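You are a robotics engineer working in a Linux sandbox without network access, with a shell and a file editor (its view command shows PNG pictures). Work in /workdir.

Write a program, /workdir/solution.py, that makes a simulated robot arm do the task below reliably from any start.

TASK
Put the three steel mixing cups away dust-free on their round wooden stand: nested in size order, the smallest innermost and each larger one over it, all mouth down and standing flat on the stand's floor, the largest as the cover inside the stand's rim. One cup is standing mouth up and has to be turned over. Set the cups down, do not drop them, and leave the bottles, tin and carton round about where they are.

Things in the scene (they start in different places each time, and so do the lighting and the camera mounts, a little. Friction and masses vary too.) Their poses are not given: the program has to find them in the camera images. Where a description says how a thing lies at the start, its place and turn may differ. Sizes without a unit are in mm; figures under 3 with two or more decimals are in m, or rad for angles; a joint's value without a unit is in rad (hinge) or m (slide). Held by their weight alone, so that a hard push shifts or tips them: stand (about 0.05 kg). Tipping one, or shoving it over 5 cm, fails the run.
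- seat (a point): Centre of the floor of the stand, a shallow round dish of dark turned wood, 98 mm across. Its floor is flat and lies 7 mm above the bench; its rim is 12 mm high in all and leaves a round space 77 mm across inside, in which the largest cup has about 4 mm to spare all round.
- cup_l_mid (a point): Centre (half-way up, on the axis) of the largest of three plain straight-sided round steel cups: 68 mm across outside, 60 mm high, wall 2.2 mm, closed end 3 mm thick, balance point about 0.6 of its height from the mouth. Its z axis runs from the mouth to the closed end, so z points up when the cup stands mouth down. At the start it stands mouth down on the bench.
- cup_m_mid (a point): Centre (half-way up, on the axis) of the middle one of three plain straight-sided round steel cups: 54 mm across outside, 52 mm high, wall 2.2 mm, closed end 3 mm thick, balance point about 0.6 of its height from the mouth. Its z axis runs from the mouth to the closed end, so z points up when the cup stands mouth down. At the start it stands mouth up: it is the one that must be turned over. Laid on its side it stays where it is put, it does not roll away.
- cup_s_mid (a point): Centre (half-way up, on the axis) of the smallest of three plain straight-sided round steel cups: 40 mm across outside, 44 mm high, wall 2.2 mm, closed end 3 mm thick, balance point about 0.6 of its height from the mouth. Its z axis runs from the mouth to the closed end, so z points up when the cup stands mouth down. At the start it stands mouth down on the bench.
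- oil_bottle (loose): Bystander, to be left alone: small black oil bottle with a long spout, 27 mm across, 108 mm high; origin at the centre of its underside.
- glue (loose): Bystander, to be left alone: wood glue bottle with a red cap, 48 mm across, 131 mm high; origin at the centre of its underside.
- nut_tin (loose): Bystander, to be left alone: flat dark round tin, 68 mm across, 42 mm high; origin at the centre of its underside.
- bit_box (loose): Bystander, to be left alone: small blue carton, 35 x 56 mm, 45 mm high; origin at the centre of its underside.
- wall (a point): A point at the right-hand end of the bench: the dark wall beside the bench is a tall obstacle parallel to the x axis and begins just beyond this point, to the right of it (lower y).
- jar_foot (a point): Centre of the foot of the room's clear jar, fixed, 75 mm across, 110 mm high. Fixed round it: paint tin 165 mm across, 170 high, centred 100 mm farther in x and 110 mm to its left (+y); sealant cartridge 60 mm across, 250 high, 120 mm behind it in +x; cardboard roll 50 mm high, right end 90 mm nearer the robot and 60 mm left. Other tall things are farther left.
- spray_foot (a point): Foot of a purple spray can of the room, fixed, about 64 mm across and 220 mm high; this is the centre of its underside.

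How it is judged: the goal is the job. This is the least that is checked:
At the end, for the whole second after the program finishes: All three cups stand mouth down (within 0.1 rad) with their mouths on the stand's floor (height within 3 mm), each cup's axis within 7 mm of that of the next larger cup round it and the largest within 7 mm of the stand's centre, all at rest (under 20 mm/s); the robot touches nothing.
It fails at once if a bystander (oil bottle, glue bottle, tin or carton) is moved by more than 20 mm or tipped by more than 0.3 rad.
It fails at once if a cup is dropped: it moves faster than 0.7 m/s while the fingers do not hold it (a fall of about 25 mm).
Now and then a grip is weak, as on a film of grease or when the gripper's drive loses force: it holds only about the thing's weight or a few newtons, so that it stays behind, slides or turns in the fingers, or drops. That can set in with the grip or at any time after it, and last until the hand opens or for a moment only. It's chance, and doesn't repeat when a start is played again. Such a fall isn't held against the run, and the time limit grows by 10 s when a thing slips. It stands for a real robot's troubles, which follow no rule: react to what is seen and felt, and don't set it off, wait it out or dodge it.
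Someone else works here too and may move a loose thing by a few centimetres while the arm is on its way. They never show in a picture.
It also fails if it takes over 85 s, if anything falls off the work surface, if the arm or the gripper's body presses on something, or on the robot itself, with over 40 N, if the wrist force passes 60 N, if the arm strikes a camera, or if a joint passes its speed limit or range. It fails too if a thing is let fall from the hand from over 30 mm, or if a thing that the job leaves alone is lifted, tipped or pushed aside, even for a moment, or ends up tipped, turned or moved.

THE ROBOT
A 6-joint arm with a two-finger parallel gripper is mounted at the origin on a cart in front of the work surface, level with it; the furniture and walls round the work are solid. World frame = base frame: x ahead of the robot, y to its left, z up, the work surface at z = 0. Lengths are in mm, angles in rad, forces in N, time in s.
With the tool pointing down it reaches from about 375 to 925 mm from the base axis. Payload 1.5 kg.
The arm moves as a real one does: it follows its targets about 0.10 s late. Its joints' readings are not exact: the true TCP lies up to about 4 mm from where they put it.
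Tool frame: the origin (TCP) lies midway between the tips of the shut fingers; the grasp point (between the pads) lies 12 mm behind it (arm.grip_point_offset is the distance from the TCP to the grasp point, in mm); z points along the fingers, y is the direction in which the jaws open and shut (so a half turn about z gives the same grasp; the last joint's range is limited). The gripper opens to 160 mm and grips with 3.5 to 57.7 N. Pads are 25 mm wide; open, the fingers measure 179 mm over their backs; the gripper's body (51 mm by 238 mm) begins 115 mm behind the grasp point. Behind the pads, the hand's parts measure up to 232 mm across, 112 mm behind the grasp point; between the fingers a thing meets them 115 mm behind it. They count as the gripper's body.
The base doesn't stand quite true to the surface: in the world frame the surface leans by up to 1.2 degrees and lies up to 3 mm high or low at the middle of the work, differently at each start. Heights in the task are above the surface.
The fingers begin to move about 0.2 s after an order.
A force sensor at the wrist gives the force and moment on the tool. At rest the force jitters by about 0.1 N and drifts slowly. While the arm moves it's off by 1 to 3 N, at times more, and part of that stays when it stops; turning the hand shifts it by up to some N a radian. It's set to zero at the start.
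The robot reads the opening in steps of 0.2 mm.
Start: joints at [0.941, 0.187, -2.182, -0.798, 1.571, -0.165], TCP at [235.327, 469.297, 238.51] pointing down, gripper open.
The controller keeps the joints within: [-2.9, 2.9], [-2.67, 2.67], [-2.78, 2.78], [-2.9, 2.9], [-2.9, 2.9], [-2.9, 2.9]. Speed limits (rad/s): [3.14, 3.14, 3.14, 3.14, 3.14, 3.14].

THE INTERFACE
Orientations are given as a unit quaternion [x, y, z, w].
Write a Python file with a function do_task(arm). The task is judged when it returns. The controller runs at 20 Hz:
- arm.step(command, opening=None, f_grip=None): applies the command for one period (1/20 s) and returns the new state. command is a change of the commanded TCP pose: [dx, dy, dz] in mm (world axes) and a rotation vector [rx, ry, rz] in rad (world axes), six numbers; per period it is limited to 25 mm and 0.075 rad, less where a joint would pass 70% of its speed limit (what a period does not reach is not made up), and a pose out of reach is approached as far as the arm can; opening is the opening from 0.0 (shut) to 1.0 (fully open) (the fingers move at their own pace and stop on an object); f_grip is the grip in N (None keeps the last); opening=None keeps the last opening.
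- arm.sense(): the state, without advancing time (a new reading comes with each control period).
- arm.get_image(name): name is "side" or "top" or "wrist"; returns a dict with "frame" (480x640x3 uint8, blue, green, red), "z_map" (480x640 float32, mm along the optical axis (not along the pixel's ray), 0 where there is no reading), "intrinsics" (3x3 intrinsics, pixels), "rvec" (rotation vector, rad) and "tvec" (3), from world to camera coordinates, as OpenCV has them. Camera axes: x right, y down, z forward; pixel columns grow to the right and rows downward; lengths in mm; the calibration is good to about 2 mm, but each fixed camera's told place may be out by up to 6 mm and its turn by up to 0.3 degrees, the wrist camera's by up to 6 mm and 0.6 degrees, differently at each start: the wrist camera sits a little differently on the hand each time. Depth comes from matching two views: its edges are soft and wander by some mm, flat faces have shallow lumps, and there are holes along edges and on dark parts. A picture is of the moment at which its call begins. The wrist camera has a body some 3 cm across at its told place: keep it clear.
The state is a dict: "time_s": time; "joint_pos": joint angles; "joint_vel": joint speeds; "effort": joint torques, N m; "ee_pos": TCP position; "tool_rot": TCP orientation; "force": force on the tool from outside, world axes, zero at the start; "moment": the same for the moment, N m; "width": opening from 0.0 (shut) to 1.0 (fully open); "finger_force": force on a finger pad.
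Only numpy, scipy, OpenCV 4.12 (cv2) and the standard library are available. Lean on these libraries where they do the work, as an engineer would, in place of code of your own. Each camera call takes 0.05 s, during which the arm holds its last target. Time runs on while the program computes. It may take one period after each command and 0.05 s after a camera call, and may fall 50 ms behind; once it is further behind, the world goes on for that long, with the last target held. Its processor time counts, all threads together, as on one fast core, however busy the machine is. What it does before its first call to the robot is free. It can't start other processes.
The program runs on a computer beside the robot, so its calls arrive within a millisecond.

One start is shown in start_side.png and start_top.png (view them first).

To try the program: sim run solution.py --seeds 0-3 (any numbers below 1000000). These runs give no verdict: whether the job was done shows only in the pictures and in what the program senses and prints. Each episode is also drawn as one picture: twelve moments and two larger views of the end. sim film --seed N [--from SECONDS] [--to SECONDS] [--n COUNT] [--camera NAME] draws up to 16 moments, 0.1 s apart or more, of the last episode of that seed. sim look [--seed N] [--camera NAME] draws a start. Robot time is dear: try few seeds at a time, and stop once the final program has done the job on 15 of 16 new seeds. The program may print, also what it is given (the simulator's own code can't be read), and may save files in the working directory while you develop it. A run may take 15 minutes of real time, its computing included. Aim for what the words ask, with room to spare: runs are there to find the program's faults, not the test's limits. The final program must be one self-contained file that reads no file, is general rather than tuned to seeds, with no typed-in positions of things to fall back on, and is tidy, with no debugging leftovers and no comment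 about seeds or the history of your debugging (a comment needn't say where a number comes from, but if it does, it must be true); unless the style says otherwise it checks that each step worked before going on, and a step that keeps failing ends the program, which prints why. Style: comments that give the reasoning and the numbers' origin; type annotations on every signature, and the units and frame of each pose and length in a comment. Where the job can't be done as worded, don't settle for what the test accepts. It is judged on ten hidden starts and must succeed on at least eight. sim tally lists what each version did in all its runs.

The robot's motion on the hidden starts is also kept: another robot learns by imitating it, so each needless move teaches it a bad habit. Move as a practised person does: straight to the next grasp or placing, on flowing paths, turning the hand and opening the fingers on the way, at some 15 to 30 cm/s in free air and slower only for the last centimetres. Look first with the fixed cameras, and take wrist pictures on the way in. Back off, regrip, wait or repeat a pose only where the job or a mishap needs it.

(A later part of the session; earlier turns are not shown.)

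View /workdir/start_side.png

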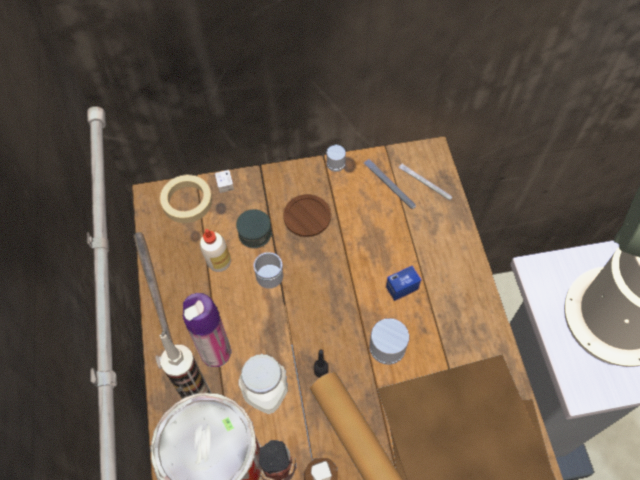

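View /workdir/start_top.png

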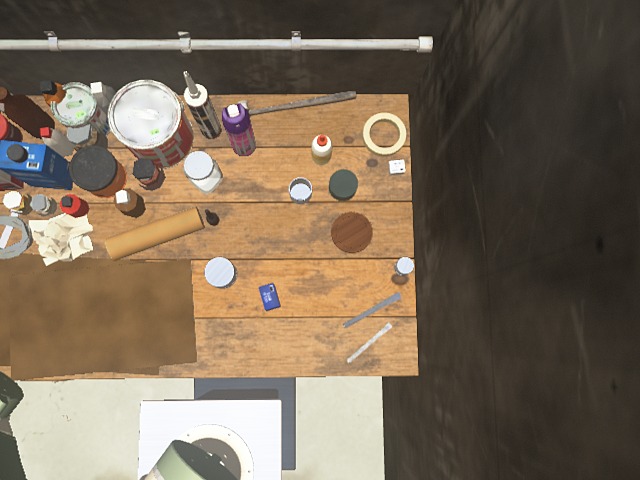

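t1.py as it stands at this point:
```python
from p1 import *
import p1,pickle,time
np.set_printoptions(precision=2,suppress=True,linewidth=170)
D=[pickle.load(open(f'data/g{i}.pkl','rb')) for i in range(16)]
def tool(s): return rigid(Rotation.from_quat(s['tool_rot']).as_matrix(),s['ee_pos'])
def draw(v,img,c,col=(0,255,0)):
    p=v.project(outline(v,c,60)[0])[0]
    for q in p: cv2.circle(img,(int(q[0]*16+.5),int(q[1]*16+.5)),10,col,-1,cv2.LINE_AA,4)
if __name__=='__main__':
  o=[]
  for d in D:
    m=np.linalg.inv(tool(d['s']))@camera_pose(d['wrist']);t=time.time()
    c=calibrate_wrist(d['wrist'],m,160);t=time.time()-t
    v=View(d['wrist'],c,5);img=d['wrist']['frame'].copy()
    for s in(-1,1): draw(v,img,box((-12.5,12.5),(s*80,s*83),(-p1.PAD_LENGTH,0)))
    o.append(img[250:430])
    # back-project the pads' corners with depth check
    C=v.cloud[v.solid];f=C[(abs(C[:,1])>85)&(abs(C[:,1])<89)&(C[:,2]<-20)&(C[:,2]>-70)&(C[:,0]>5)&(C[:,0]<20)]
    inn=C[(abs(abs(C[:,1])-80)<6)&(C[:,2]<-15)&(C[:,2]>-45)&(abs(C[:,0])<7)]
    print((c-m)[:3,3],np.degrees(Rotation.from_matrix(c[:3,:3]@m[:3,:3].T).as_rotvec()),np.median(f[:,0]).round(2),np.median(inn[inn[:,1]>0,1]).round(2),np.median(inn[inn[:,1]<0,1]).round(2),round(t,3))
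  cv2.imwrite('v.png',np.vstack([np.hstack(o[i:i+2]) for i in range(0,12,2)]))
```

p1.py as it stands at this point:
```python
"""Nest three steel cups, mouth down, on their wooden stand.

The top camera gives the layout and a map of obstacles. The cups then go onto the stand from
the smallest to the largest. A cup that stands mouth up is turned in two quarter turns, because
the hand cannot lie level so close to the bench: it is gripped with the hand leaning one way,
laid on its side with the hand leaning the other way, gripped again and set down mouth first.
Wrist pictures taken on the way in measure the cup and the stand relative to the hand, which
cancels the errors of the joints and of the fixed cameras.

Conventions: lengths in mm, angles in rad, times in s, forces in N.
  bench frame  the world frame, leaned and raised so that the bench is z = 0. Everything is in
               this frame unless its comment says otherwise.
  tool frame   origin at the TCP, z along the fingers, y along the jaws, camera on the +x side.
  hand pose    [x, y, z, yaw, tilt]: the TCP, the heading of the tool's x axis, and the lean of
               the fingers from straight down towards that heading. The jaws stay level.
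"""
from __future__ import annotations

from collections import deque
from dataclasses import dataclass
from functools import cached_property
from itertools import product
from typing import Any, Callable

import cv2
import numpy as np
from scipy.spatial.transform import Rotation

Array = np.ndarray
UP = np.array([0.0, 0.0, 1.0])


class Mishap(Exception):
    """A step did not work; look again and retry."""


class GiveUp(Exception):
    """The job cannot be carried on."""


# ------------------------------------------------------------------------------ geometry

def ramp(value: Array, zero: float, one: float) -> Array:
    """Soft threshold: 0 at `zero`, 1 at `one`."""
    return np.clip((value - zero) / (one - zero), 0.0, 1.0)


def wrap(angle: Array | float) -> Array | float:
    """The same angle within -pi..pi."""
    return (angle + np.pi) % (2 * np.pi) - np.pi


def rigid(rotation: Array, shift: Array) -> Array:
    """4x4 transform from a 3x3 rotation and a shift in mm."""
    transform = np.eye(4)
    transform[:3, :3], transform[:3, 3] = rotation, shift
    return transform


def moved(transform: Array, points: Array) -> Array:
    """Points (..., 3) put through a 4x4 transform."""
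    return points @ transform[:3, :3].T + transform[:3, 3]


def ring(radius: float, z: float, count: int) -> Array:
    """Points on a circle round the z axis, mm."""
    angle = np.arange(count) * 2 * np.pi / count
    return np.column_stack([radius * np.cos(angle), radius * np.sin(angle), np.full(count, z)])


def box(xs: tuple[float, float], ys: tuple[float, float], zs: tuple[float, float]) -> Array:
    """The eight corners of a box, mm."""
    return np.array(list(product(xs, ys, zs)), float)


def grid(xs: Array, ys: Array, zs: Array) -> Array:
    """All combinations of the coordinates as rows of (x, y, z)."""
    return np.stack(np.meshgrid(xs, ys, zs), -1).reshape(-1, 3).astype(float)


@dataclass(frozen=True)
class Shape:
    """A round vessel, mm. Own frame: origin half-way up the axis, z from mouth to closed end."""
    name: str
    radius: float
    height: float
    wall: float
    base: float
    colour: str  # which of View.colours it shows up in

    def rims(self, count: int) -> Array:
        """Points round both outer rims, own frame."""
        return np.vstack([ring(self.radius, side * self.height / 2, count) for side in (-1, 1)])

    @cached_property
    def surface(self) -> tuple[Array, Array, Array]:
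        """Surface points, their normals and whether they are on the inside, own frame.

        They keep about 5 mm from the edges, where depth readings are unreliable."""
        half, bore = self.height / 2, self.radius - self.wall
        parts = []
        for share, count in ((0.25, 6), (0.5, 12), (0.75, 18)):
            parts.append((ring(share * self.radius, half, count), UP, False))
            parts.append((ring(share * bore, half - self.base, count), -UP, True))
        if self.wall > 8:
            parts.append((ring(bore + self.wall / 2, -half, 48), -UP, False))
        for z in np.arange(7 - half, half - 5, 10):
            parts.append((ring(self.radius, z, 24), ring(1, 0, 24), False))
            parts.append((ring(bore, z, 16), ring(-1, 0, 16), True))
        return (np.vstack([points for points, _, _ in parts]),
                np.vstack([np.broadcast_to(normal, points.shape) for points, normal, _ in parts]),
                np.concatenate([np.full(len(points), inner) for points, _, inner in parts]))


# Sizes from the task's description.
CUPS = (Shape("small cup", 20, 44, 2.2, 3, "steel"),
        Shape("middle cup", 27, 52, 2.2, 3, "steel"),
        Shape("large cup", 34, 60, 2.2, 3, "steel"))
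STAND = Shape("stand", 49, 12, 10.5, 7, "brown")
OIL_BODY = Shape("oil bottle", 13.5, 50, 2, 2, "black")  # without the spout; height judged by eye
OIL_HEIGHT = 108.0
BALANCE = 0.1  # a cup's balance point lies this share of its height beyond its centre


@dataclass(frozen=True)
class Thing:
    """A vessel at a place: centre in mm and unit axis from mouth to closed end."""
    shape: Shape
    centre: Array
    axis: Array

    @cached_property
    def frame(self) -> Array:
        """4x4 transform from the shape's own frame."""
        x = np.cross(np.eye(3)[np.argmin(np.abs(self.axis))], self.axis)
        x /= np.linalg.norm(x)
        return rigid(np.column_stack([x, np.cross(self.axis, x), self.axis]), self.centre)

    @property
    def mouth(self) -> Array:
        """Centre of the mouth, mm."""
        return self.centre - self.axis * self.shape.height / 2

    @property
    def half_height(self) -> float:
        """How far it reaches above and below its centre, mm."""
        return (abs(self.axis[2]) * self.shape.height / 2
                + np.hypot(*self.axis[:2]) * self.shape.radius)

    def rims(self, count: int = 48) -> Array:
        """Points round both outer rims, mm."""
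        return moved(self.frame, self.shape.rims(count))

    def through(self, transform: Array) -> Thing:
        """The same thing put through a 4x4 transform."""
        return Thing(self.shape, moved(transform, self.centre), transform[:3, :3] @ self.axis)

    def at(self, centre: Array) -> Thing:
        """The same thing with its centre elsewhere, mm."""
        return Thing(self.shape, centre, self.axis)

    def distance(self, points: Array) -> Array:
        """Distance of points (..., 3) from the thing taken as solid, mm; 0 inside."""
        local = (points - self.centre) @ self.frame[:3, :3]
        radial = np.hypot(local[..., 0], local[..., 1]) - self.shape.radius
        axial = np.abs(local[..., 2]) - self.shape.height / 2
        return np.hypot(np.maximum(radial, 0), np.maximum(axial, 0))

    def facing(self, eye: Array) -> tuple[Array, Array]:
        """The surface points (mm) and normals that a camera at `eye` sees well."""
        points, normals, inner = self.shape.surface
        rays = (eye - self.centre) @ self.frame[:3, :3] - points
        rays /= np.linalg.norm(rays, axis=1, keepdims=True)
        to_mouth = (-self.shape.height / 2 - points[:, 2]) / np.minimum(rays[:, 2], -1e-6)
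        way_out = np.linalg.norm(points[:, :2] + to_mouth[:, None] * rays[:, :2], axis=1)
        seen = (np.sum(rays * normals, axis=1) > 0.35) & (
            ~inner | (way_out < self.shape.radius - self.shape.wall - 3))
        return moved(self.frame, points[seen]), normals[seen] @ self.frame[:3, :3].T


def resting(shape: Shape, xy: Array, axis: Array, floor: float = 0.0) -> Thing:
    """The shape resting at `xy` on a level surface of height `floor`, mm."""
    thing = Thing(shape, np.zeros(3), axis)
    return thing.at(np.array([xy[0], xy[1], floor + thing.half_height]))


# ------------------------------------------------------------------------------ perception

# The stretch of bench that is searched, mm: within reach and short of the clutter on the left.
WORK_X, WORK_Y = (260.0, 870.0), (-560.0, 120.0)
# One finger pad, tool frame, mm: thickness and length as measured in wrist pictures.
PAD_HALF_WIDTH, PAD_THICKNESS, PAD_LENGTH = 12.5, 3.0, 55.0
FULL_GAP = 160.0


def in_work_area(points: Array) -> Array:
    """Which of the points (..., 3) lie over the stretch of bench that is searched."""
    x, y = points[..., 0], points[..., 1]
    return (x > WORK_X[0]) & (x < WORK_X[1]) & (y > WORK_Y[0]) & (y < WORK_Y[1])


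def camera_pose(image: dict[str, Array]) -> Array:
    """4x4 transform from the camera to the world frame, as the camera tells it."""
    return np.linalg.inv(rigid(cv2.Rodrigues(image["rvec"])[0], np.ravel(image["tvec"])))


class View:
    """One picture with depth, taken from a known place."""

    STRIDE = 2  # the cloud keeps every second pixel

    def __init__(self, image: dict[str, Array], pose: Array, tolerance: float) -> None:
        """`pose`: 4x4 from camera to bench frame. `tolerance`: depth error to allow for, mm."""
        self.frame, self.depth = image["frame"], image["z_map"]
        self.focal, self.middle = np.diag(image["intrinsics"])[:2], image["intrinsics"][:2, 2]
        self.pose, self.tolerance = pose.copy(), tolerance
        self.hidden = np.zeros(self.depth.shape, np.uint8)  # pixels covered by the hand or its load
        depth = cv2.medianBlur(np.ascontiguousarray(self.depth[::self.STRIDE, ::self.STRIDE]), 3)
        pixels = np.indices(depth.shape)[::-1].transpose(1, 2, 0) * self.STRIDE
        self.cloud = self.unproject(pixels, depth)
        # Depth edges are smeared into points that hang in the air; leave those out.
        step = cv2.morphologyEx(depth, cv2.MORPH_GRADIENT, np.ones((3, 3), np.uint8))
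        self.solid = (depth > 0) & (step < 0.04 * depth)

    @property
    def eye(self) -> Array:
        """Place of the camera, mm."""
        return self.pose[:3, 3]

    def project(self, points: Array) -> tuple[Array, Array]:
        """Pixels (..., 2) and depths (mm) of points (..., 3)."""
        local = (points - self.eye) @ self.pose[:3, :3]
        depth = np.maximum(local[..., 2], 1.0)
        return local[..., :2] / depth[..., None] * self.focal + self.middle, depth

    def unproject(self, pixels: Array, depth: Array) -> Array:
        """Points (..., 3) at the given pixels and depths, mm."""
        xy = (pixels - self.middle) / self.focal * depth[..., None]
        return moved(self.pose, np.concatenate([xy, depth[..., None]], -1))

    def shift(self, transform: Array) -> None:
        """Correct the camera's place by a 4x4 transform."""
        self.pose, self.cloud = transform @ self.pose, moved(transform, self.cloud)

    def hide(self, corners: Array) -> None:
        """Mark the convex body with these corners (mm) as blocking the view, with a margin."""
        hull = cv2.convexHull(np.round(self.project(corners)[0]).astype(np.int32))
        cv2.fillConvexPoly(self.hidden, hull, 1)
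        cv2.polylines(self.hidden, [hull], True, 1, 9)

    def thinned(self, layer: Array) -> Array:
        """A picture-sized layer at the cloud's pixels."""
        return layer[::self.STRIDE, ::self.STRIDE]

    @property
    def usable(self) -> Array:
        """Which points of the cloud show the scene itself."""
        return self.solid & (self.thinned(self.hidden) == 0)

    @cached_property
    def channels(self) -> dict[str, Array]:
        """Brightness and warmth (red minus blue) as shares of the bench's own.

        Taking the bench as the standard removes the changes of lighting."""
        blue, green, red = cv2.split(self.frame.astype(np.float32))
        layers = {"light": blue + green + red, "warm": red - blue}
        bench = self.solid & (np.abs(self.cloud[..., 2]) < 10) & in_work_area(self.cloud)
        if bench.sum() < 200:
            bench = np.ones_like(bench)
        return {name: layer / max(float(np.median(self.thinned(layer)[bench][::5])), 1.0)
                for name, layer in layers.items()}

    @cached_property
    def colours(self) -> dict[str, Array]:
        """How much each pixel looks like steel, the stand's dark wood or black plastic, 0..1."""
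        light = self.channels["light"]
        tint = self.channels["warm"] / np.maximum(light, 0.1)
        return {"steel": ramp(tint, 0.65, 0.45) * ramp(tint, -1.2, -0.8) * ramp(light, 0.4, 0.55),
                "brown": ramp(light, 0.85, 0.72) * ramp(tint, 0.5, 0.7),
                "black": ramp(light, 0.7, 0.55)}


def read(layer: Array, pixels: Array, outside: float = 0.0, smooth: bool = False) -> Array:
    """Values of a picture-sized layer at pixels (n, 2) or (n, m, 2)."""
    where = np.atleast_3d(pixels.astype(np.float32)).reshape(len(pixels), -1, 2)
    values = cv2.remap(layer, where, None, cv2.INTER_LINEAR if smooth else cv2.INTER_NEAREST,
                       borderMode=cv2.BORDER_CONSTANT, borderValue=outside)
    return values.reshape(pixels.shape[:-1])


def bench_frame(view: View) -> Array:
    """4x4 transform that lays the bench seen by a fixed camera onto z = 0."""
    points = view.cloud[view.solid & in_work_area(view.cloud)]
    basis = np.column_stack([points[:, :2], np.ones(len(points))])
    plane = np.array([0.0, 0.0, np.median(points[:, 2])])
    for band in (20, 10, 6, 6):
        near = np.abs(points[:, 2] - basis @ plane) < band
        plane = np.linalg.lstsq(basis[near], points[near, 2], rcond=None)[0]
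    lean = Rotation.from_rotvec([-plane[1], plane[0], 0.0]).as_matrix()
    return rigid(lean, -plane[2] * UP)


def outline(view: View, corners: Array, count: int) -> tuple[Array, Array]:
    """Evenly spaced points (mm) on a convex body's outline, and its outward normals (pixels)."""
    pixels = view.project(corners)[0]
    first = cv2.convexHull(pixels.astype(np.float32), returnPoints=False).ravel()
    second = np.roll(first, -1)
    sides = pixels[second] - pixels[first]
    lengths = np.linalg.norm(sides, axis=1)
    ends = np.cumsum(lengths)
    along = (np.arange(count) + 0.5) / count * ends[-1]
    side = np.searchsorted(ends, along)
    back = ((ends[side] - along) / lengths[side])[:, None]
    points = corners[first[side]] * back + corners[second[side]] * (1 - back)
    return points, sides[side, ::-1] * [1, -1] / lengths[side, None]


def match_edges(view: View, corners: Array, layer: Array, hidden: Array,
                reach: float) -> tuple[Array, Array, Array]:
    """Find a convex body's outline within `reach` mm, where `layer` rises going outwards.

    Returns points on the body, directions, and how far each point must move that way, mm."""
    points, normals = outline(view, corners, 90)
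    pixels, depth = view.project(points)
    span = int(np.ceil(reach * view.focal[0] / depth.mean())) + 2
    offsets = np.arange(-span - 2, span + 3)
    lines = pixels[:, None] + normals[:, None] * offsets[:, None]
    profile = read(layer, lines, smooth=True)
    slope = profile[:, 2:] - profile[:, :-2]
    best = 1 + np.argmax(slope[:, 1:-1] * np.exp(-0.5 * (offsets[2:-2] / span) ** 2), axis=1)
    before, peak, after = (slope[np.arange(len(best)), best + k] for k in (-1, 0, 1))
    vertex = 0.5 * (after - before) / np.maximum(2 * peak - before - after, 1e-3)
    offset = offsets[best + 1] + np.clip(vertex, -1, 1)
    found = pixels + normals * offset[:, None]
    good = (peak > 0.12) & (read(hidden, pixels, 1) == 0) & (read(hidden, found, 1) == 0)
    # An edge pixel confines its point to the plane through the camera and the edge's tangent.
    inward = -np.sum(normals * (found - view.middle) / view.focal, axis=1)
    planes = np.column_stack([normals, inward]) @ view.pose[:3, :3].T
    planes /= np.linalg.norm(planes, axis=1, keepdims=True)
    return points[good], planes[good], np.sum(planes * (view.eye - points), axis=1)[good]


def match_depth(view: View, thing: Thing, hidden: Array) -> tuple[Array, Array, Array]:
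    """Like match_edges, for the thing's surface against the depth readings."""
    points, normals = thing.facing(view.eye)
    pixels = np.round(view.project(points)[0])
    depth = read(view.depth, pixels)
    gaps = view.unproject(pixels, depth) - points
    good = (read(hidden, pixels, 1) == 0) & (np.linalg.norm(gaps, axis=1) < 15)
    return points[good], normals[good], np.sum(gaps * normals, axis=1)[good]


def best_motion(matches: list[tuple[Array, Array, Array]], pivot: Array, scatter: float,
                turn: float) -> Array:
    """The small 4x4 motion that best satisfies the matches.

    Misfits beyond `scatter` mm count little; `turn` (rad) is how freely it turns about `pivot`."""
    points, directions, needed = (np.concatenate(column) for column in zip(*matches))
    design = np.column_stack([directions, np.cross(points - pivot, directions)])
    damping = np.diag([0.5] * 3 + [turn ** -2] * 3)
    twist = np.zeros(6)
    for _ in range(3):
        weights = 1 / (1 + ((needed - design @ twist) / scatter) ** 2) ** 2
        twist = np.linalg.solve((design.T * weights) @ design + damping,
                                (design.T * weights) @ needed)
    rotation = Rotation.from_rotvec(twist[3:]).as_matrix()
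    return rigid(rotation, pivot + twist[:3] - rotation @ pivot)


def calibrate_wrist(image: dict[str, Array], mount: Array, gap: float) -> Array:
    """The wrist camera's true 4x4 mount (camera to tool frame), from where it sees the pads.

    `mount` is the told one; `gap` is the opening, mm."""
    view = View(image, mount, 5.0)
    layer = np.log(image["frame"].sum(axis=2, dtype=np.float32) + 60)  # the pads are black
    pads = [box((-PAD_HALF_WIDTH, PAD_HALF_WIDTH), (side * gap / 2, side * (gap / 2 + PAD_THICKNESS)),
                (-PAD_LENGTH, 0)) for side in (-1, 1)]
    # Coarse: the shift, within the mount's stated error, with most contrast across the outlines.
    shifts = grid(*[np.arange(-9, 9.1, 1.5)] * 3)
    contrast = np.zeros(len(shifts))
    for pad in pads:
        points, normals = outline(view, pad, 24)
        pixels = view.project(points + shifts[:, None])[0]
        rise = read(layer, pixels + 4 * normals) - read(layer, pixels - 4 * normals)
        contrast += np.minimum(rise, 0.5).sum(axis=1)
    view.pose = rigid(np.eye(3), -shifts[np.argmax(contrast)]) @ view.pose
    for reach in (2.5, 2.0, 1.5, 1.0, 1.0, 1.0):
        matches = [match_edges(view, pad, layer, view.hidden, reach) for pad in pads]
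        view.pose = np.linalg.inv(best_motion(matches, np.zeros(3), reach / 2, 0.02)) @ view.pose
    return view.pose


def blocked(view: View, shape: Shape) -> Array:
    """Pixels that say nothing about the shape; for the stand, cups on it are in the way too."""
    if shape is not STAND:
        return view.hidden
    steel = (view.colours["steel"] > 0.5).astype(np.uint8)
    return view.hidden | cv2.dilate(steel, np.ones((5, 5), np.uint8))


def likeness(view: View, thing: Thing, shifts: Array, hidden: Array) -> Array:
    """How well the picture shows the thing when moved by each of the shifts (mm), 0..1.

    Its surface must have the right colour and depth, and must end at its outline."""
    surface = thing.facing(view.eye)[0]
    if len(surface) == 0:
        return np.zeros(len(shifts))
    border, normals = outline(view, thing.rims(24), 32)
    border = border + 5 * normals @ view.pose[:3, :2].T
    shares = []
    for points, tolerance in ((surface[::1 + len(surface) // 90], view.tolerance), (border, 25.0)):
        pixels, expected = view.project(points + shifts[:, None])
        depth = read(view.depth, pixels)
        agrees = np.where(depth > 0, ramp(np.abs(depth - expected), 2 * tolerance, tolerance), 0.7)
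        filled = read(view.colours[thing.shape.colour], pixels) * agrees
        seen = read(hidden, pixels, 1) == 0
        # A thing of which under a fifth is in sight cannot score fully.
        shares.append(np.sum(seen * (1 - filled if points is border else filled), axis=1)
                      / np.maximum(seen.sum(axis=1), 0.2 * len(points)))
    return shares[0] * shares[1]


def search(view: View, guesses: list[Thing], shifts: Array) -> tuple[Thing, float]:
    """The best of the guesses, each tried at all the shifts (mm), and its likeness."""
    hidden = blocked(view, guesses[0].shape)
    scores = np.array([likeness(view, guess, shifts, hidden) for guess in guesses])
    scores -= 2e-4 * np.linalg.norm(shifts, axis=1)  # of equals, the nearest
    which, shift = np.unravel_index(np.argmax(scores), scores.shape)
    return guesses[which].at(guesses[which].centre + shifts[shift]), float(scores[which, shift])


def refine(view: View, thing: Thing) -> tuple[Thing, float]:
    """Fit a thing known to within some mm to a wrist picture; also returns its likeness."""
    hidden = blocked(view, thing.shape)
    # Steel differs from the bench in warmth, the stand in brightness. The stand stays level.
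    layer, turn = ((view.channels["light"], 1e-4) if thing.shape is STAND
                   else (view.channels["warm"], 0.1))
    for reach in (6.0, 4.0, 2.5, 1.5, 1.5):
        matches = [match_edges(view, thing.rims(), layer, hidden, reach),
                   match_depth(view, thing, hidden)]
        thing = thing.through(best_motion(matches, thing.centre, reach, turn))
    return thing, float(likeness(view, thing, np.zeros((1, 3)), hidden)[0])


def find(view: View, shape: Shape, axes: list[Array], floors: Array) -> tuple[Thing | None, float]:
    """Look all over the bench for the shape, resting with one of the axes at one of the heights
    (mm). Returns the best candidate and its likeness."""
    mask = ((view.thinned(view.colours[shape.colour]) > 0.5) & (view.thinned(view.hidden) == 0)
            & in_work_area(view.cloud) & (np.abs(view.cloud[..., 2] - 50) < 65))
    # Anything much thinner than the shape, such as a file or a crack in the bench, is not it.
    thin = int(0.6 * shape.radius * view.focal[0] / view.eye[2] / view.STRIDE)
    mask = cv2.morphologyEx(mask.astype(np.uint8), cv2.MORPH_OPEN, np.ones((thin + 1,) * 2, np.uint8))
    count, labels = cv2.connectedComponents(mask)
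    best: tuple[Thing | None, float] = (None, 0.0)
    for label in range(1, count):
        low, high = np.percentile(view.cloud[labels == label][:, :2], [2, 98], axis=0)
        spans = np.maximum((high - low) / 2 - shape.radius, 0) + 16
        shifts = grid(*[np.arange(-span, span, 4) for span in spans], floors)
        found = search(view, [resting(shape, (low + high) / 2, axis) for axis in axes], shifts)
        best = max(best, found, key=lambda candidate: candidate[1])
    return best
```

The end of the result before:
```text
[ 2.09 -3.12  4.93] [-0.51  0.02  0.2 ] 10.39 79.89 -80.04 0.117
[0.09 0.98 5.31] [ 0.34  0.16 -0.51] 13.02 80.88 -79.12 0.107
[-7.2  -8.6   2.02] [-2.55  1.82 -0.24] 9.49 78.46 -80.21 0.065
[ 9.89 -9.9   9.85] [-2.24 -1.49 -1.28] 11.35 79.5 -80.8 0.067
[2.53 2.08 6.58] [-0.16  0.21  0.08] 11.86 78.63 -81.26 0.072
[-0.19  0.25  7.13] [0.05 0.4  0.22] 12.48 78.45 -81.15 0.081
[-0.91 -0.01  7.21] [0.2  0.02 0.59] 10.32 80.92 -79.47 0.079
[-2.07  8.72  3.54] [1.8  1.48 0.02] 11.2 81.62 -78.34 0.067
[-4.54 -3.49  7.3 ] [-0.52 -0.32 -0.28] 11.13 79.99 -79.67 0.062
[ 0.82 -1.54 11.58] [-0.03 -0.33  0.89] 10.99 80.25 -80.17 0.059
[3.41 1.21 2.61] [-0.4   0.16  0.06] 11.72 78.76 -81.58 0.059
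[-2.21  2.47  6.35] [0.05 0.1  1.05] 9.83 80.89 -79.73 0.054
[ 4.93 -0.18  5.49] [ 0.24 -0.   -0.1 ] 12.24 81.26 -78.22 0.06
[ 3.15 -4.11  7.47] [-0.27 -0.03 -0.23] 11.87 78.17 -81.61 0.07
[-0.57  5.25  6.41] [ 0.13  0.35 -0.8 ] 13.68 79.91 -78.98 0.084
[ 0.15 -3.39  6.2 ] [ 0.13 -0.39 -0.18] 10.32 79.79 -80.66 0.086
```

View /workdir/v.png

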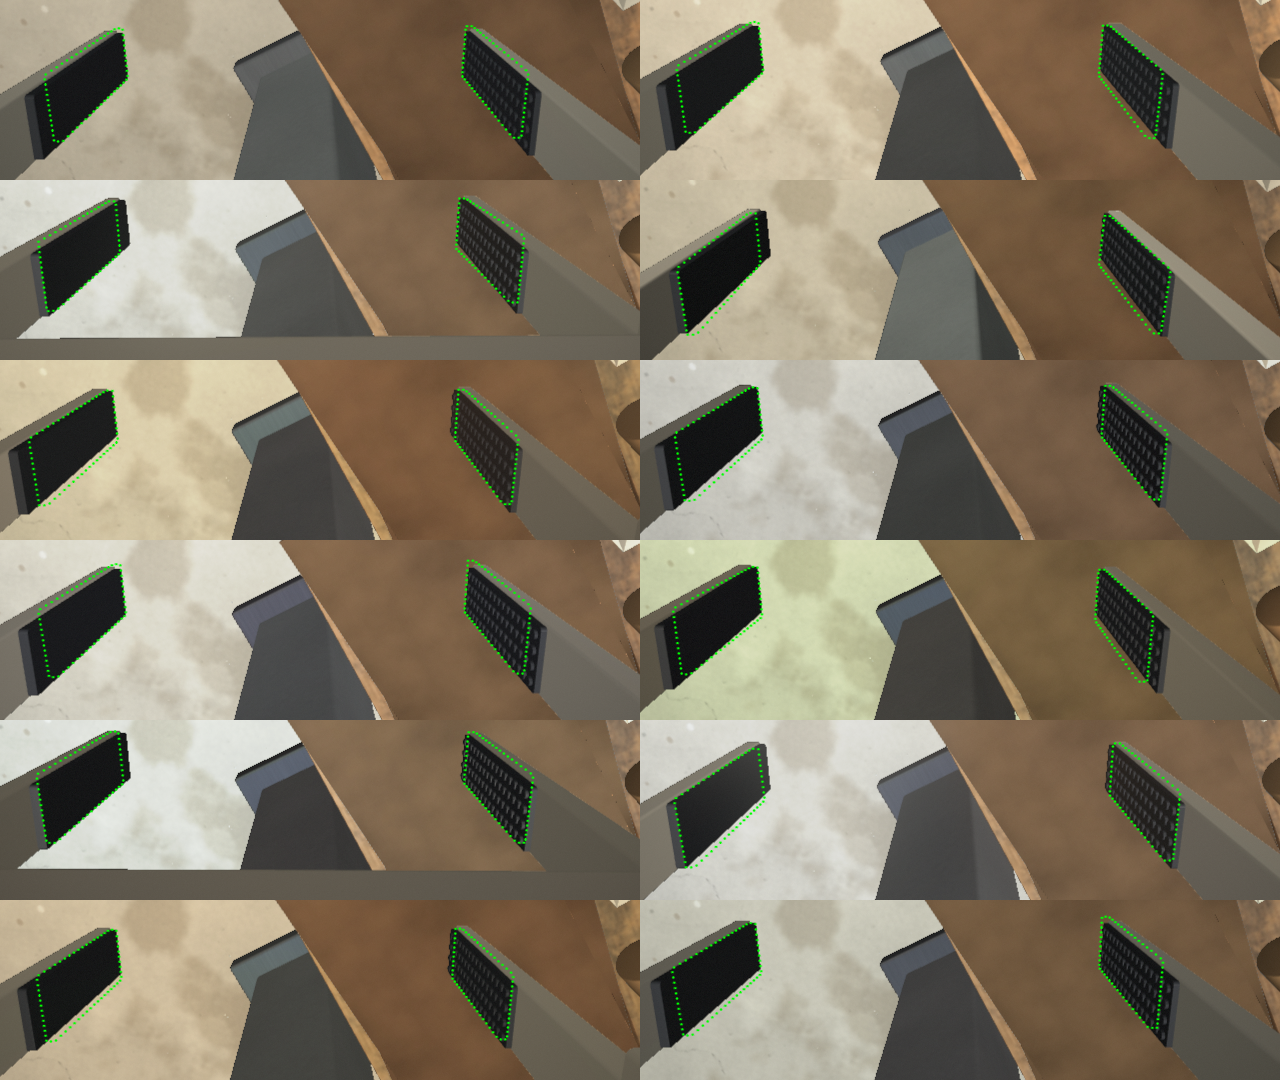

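```bash
cd /workdir; cat > t2.py <<'E'
from t1 import *
from scipy.optimize import least_squares
def pads(p): return [box((p[0],p[1]),(s*80,s*80+s*1e-3),(p[2],p[3])) for s in(-1,1)]
def cal(d,p):
    image=d['wrist'];mount=np.linalg.inv(tool(d['s']))@camera_pose(image)
    view = View(image, mount, 5.0)
    layer = np.log(image["frame"].sum(axis=2, dtype=np.float32) + 60)
    shifts = grid(*[np.arange(-9, 9.1, 1.5)] * 3);contrast = np.zeros(len(shifts))
    for pad in pads(p):
        points, normals = outline(view, pad, 24)
        pixels = view.project(points + shifts[:, None])[0]
        rise = read(layer, pixels + 4 * normals) - read(layer, pixels - 4 * normals)
        contrast += np.minimum(rise, 0.5).sum(axis=1)
    view.pose = rigid(np.eye(3), -shifts[np.argmax(contrast)]) @ view.pose
    for reach in (2.5, 2.0, 1.5, 1.0, 1.0, 1.0):
        matches = [match_edges(view, pad, layer, view.hidden, reach) for pad in pads(p)]
        view.pose = np.linalg.inv(best_motion(matches, np.zeros(3), reach / 2, 0.02)) @ view.pose
    return mount,view,layer
p=np.array([-12.5,14.5,-63,0.])
for it in range(6):
    E=[];S=[]
    for d in D:
        m,v,layer=cal(d,p);e=[]
        S.append((v.pose-m)[:3,3])
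        for pad in pads(p):
            P,N,r=match_edges(v,pad,layer,v.hidden,2.5)
            for k,(ax,val) in enumerate(((0,p[0]),(0,p[1]),(2,p[2]),(2,p[3]))):
                s=abs(P[:,ax]-val)<1e-6;e.append(np.median(r[s]/N[s,ax]) if s.any() else 0)
        E.append(e)
    E=np.array(E);print(p,np.median(E,0),E.std(0),np.mean(S,0))
    u=np.median(E,0).reshape(2,4).mean(0);p[1]+=u[1]-u[0];p[2]+=1.5*(u[2]-u[3])
o=[]
for d in D:
    m,v,_=cal(d,p);c=v.pose;v=View(d['wrist'],c,5);img=d['wrist']['frame'].copy()
    for pad in pads(p): draw(v,img,pad)
    o.append(img[250:430])
    C=v.cloud[v.solid];f=C[(abs(C[:,1])>85)&(abs(C[:,1])<89)&(C[:,2]<-20)&(C[:,2]>-70)&(C[:,0]>5)&(C[:,0]<20)]
    inn=C[(abs(abs(C[:,1])-80)<6)&(C[:,2]<-15)&(C[:,2]>-45)&(abs(C[:,0])<7)];b=C[(C[:,2]<-128)]
    print((c-m)[:3,3],np.degrees(Rotation.from_matrix(c[:3,:3]@m[:3,:3].T).as_rotvec()),np.median(f[:,0]).round(2),np.median(inn[inn[:,1]>0,1]).round(2),np.median(inn[inn[:,1]<0,1]).round(2),np.median(b[:,0]).round(2),np.percentile(C[C[:,2]<-100,2],99).round(1))
cv2.imwrite('v.png',np.vstack([np.hstack(o[i:i+2]) for i in range(0,12,2)]))
E
python3 t2.py
```

View /workdir/v.png

```text
[-12.5  14.5 -63.    0. ] [ 0.01 -0.02 -0.01  3.14  0.01 -2.24 -0.04  3.77] [1.33 1.43 0.56 1.2  1.01 0.87 0.05 1.38] [ 0.54 -0.69  7.05]
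[-12.5   13.36 -68.23   0.  ] [ 0.71 -0.62  0.05 -1.46  0.4  -0.86  0.05 -1.38] [0.34 0.66 0.06 1.38 0.38 0.33 0.07 1.13] [ 2.91 -1.47  3.57]
[-12.5   12.06 -66.03   0.  ] [ 0.06 -0.05 -0.02  0.1   0.02 -0.02 -0.09  0.9 ] [0.05 0.05 0.04 0.13 0.05 0.05 0.02 1.26] [-0.19 -1.28  4.25]
[-12.5   11.99 -66.86   0.  ] [ 0.04 -0.02  0.1  -0.28 -0.01 -0.01 -0.   -0.07] [0.05 0.05 0.03 0.97 0.05 0.05 0.04 1.05] [-0.27 -1.4   3.64]
[-12.5   11.96 -66.52   0.  ] [ 0.02 -0.01  0.04 -0.11 -0.01  0.   -0.04  0.2 ] [0.06 0.05 0.02 1.   0.05 0.05 0.02 0.71] [-0.3  -1.14  3.85]
[-12.5   11.94 -66.58   0.  ] [ 0.02 -0.01  0.05 -0.15 -0.03  0.01 -0.03  0.18] [0.05 0.05 0.03 0.99 0.05 0.05 0.03 1.08] [-0.31 -1.32  3.88]
[ 1.71 -3.43  8.3 ] [-0.63  0.14  0.18] 10.33 79.92 -80.03 22.18 -100.9
[-1.54 -2.01  5.29] [-0.48  0.13 -0.11] 10.87 79.69 -80.22 22.56 -101.1
[-2.76 -1.29 -1.87] [-0.35  0.16  0.19] 10.94 78.93 -79.56 22.96 -104.1
[ 3.24 -1.77  1.95] [ 0.06 -0.02 -0.43] 10.47 80.04 -80.3 22.3 -100.8
[1.06 2.66 3.5 ] [-0.37  0.12  0.07] 10.56 79.77 -80.06 22.52 -101.2
[-1.64  0.93  3.92] [-0.15  0.34  0.21] 10.94 79.79 -79.99 22.8 -101.6
[-1.09 -3.44  7.13] [-0.44  0.17  0.01] 10.77 79.98 -80.37 22.53 -100.8
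[0.18 1.01 4.08] [ 0.03  0.08 -0.42] 10.43 79.59 -80.45 22.39 -101.1
[-5.1  -3.16  0.55] [-0.26 -0.07 -0.43] 10.95 79.68 -79.89 22.96 -104.2
[-0.18 -3.35  4.84] [-0.1  -0.36 -0.13] 10.52 79.93 -80.61 22.42 -101.4
[ 2.26  2.05 -0.2 ] [-0.51 -0.02  0.06] 10.58 79.89 -80.42 22.39 -101.7
[-2.9  -1.71  6.59] [-0.52  0.07 -0.3 ] 10.37 79.94 -80.76 22.47 -101.5
[ 3.15 -1.92  0.62] [ 0.24  0.07 -0.16] 10.68 79.44 -79.84 22.59 -101.1
[ 1.91 -5.73  5.48] [-0.66 -0.09 -0.87] 9.44 78.47 -81.32 22.7 -100.8
[-2.84  3.6   6.02] [-0.44  0.52 -0.18] 10.85 79.16 -79.75 22.85 -101.6
[-0.19 -3.59  5.86] [ 0.09 -0.28 -0.23] 10.18 79.75 -80.69 22.28 -100.9
```

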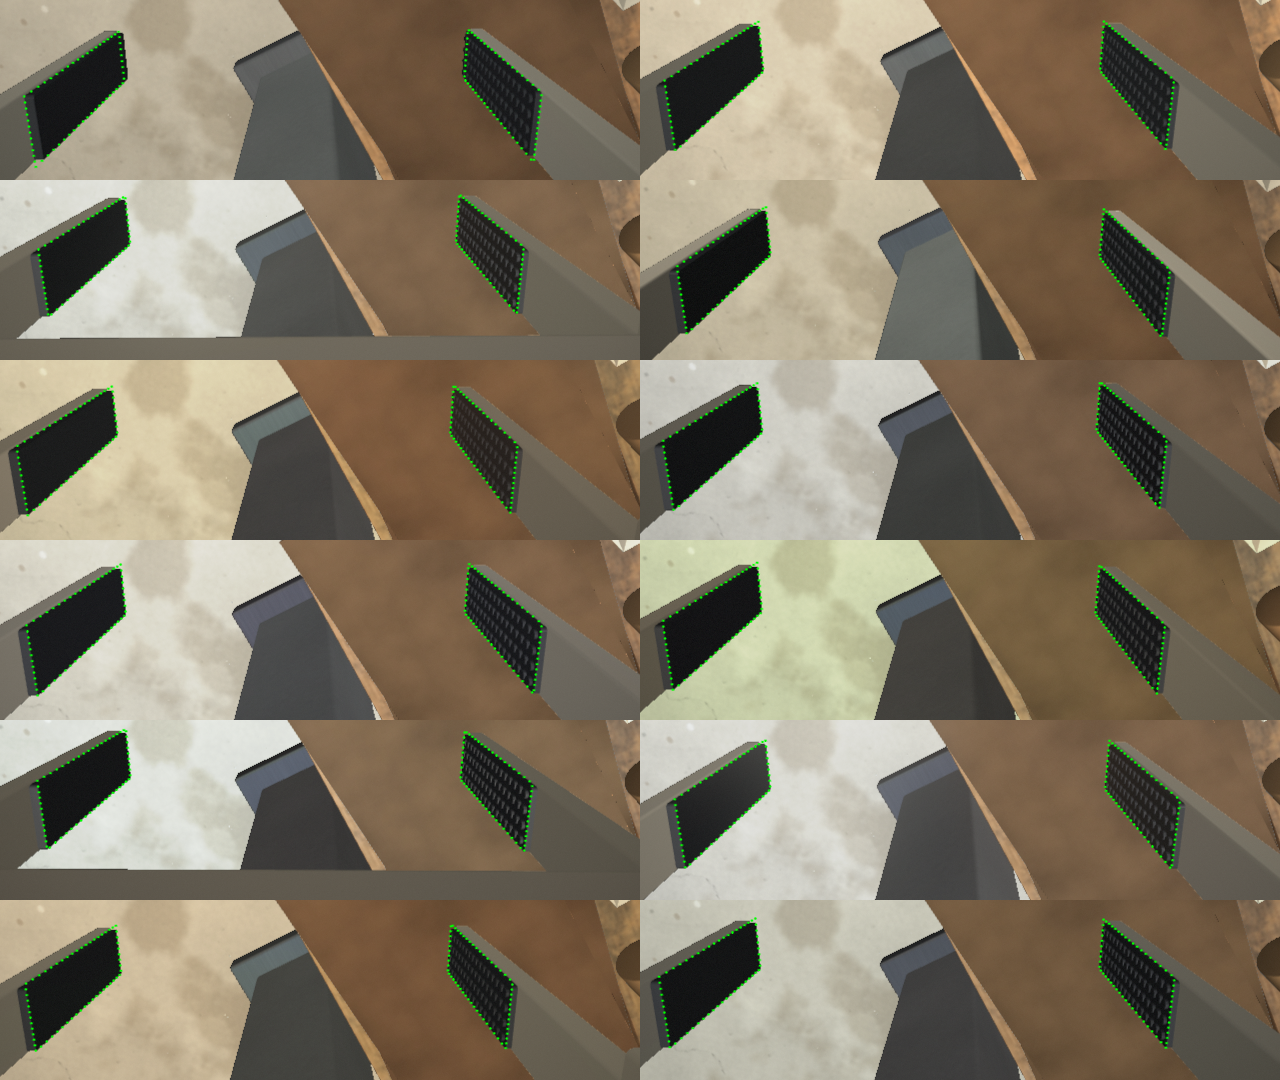

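```bash
cd /workdir; python3 - <<'E'
s=open('p1.py').read()
s=s.replace('''# One finger pad, tool frame, mm: thickness and length as measured in wrist pictures.
PAD_HALF_WIDTH, PAD_THICKNESS, PAD_LENGTH = 12.5, 3.0, 55.0
''','''# The black patch that a finger pad makes, tool frame, mm; averaged over many wrist pictures.
PAD_X, PAD_Z = (-10.5, 14.0), (-70.0, -3.3)
''')
s=s.replace('''    pads = [box((-PAD_HALF_WIDTH, PAD_HALF_WIDTH), (side * gap / 2, side * (gap / 2 + PAD_THICKNESS)),
                (-PAD_LENGTH, 0)) for side in (-1, 1)]
''','''    pads = [box(PAD_X, (side * gap / 2,) * 2, PAD_Z) for side in (-1, 1)]
''')
s=s.replace('''        matches = [match_edges(view, pad, layer, view.hidden, reach) for pad in pads]
        view.pose = np.linalg.inv(best_motion(matches, np.zeros(3), reach / 2, 0.02)) @ view.pose
''','''        matches = [match_edges(view, pad, layer, view.hidden, reach) for pad in pads]
        # The pads' near ends show two edges, of which the lighting picks one; leave them out.
        matches = [tuple(column[match[0][:, 2] > PAD_Z[0] + 5] for column in match)
                   for match in matches]
        view.pose = np.linalg.inv(best_motion(matches, np.zeros(3), reach / 2, 0.02)) @ view.pose
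''')
open('p1.py','w').write(s)
E
cat > t3.py <<'E'
from t1 import *
o=[]
for i,d in enumerate(D):
    m=np.linalg.inv(tool(d['s']))@camera_pose(d['wrist']);c=calibrate_wrist(d['wrist'],m,160);v=View(d['wrist'],c,5)
    C=v.cloud[v.solid];f=C[(abs(C[:,1])>85)&(abs(C[:,1])<89)&(C[:,2]<-20)&(C[:,2]>-70)&(C[:,0]>5)&(C[:,0]<20)]
    inn=C[(abs(abs(C[:,1])-80)<6)&(C[:,2]<-15)&(C[:,2]>-45)&(abs(C[:,0])<7)];b=C[(C[:,2]<-132)]
    print((c-m)[:3,3],np.degrees(Rotation.from_matrix(c[:3,:3]@m[:3,:3].T).as_rotvec()),np.array([np.median(f[:,0]),np.median(inn[inn[:,1]>0,1]),np.median(inn[inn[:,1]<0,1]),np.median(b[:,0])]))
for i,d in enumerate(D):
    line=''
    for n in('top','side'):
        t=time.time()
        v=View(d[n],camera_pose(d[n]),12);B=bench_frame(v);v.shift(B);img=d[n]['frame'].copy()
        if n=='top': B0=B
        line+=f'\n {n} lean {np.degrees(Rotation.from_matrix(B[:3,:3]).as_rotvec())[:2]} z {B[2]@[550,-200,0,1]:.1f} '
        for sh,ax in((CUPS[0],UP),(CUPS[1],-UP),(CUPS[2],UP),(STAND,-UP),(OIL_BODY,UP)):
            th,sc=find(v,sh,[ax],np.zeros(1));line+=f'{th.centre[:2].round() if th else None} {sc:.2f} '
            if th: draw(v,img,th.rims())
        line+=f'{time.time()-t:.2f}'
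        if n=='top': o.append(img[70:400,130:470])
    print(i,line)
cv2.imwrite('v.png',np.vstack([np.hstack(o[i:i+4]) for i in range(0,16,4)]))
E
python3 t3.py
```

View /workdir/v.png

```text
[ 3.9  -3.3   1.41] [-0.54  0.09  0.15] [ 12.22  79.8  -80.1   24.31]
[ 0.43 -1.41  2.13] [-0.37  0.14 -0.01] [ 12.86  79.86 -80.08  24.54]
[-0.76 -0.26 -5.02] [-0.16  0.15  0.36] [ 12.84  79.29 -79.28  24.93]
[ 5.39 -1.21 -1.17] [ 0.15 -0.08 -0.32] [ 12.41  80.2  -80.19  24.39]
[3.01 3.48 0.44] [-0.21  0.12  0.2 ] [ 12.68  80.   -79.86  24.47]
[0.42 1.85 0.9 ] [0.03 0.3  0.35] [ 13.02  79.98 -79.78  24.82]
[ 0.93 -2.65  4.02] [-0.28  0.15  0.13] [ 12.74  80.19 -80.23  24.52]
[2.24 1.78 1.15] [ 0.19  0.06 -0.32] [ 12.47  79.84 -80.3   24.41]
[-3.07 -2.41 -2.57] [-0.11 -0.08 -0.32] [ 13.06  79.85 -79.69  24.98]
[ 1.85 -2.61  1.55] [ 0.03 -0.38  0.  ] [ 12.7   80.16 -80.28  24.44]
[ 4.14  2.89 -3.34] [-0.35  0.01  0.19] [ 12.59  80.12 -80.21  24.29]
[-0.89 -1.    3.55] [-0.37  0.06 -0.2 ] [ 12.45  80.09 -80.56  24.46]
[ 5.13 -0.68 -2.55] [0.46 0.05 0.05] [ 12.47  79.82 -79.49  24.55]
[ 3.85 -2.64  0.75] [-0.35 -0.15 -0.08] [ 12.72  79.72 -80.16  24.53]
[-0.95  4.49  2.7 ] [-0.29  0.53 -0.01] [ 12.83  79.52 -79.49  24.75]
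[ 1.85 -2.97  2.58] [ 0.2  -0.3  -0.11] [ 12.2   79.98 -80.45  24.29]
0 
 top lean [-0.07 -0.33] z -215.8 [753. -72.] 0.21 None 0.00 None 0.00 [ 598. -498.] 0.10 [ 748. -510.] 0.23 0.08
 side lean [-0.75 -0.03] z 6.2 [ 480. -234.] 0.96 [ 557. -438.] 0.86 [ 484. -129.] 0.92 [ 683. -159.] 1.00 [590. -45.] 0.52 0.49
1 
 top lean [-0.32 -0.79] z -223.8 [736. -74.] 0.17 None 0.00 None 0.00 None 0.00 [ 716. -510.] 0.25 0.06
 side lean [-0.26  1.24] z 0.2 [491. -16.] 0.94 [ 497. -385.] 0.92 [ 448. -300.] 0.98 [ 592. -150.] 0.98 [569. -25.] 0.60 0.23
2 
 top lean [ 1.44 -0.39] z -238.6 None 0.00 None 0.00 None 0.00 None 0.00 [ 736. -504.] 0.34 0.09
 side lean [-0.09 -0.72] z -3.1 [ 661. -237.] 0.81 [ 582. -218.] 0.92 [ 425. -270.] 0.91 [452. -55.] 0.98 [574.  -6.] 0.49 0.53
3 
 top lean [ 1.65 -0.22] z -243.6 None 0.00 None 0.00 None 0.00 [ 762. -508.] 0.13 [ 748. -516.] 0.41 0.10
 side lean [-1.    0.69] z 4.3 [493. -30.] 0.98 [ 514. -387.] 0.84 [ 481. -213.] 0.97 [ 639. -189.] 0.91 [560. -48.] 0.49 0.28
4 
 top lean [ 3.15 -0.21] z -244.1 None 0.00 None 0.00 None 0.00 [ 536. -507.] 0.20 [ 580. -504.] 0.48 0.07
 side lean [-0.14 -1.07] z -3.8 [ 501. -416.] 0.91 [ 668. -248.] 0.91 [ 528. -164.] 0.84 [468.   2.] 0.88 [569. -57.] 0.67 0.32
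5 
 top lean [-0.03  0.62] z -166.1 None 0.00 None 0.00 None 0.00 [ 464. -507.] 0.12 [ 586. -501.] 0.43 0.10
 side lean [-1.17  0.52] z -0.9 [ 516. -407.] 0.78 [459.  -1.] 0.99 [488. -90.] 0.99 [ 544. -220.] 0.99 [566.  16.] 0.75 0.33
6 
 top lean [26.92 -0.4 ] z -171.0 [663. 101.] 0.36 [ 756. -131.] 0.41 [682. 105.] 0.43 None 0.00 None 0.00 1.35
 side lean [-0.48 -0.51] z 9.7 [ 539. -127.] 0.91 [ 427. -235.] 0.84 [568. -45.] 1.00 [ 565. -271.] 0.94 [652. -92.] 0.70 0.57
7 
 top lean [1.77 0.21] z -233.8 None 0.00 None 0.00 None 0.00 [ 719. -513.] 0.15 [ 797. -517.] 0.41 0.09
 side lean [ 0.23 -0.46] z -0.7 [500. -42.] 0.83 [ 578. -297.] 0.84 [ 530. -159.] 1.00 [ 451. -290.] 0.99 [571. -31.] 0.59 0.20
8 
 top lean [-0.69 -0.07] z -108.6 [811.  93.] 0.49 [650.   3.] 0.74 [779.  82.] 0.44 [ 588. -512.] 0.21 [ 517. -500.] 0.48 0.52
 side lean [-1.11  0.08] z 2.7 [478. -41.] 1.00 [ 583. -182.] 0.89 [ 403. -130.] 0.99 [ 519. -283.] 0.98 [540. -44.] 0.52 0.25
9 
 top lean [-0.52  0.95] z -190.0 [802.  15.] 0.17 None 0.00 None 0.00 [ 310. -486.] 0.18 [ 661. -499.] 0.45 0.19
 side lean [-0.12 -0.97] z 3.4 [ 482. -145.] 0.92 [ 478. -227.] 0.93 [ 637. -148.] 0.87 [512. -43.] 0.99 [591.   3.] 0.62 0.21
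10 
 top lean [17.33  0.29] z -247.0 None 0.00 None 0.00 None 0.00 None 0.00 None 0.00 0.05
 side lean [-0.85 -0.75] z -2.0 [ 580. -269.] 0.79 [463. -80.] 0.95 [ 420. -169.] 0.97 [584. -49.] 0.86 [ 503. -400.] 0.36 0.24
11 
 top lean [ 2.04 -0.  ] z -253.0 None 0.00 None 0.00 None 0.00 [ 474. -476.] 0.22 [ 556. -509.] 0.49 0.15
 side lean [0.24 0.92] z -7.8 [668. -70.] 0.89 [ 616. -236.] 0.87 [533. -42.] 0.97 [ 447. -212.] 0.98 [ 442. -109.] 0.75 0.20
12 
 top lean [2.1  0.56] z -216.2 [742. -94.] 0.13 [717. -88.] 0.43 None 0.00 None 0.00 [ 730. -513.] 0.37 0.06
 side lean [0.21 0.38] z 1.0 [ 517. -422.] 0.98 [534. -45.] 0.91 [ 427. -108.] 0.99 [ 398. -288.] 1.00 [599.  -7.] 0.54 0.34
13 
 top lean [ 1.31 -0.84] z -217.5 [780.  16.] 0.17 None 0.00 None 0.00 None 0.00 [ 728. -501.] 0.26 0.06
 side lean [0.42 0.57] z -5.2 [ 525. -391.] 0.82 [555. -47.] 0.94 [ 482. -235.] 0.92 [ 682. -179.] 1.00 [ 452. -140.] 0.71 0.28
14 
 top lean [ 0.14 -0.17] z -156.0 None 0.00 None 0.00 None 0.00 [ 682. -489.] 0.16 [747. -49.] 0.47 0.08
 side lean [-0.89  0.22] z 0.9 [ 552. -331.] 0.95 [ 379. -201.] 0.92 [476. -36.] 1.00 [ 541. -160.] 0.99 [551.  -3.] 0.83 0.22
15 
 top lean [-1.37 -0.53] z -211.0 [794.  11.] 0.24 [739. -71.] 0.49 [732. -83.] 0.15 None 0.00 None 0.00 0.16
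 side lean [-0.49 -0.9 ] z -1.8 [ 517. -319.] 0.87 [ 439. -261.] 0.89 [ 515. -191.] 0.92 [481. -62.] 0.96 [572. -12.] 0.66 0.24
```

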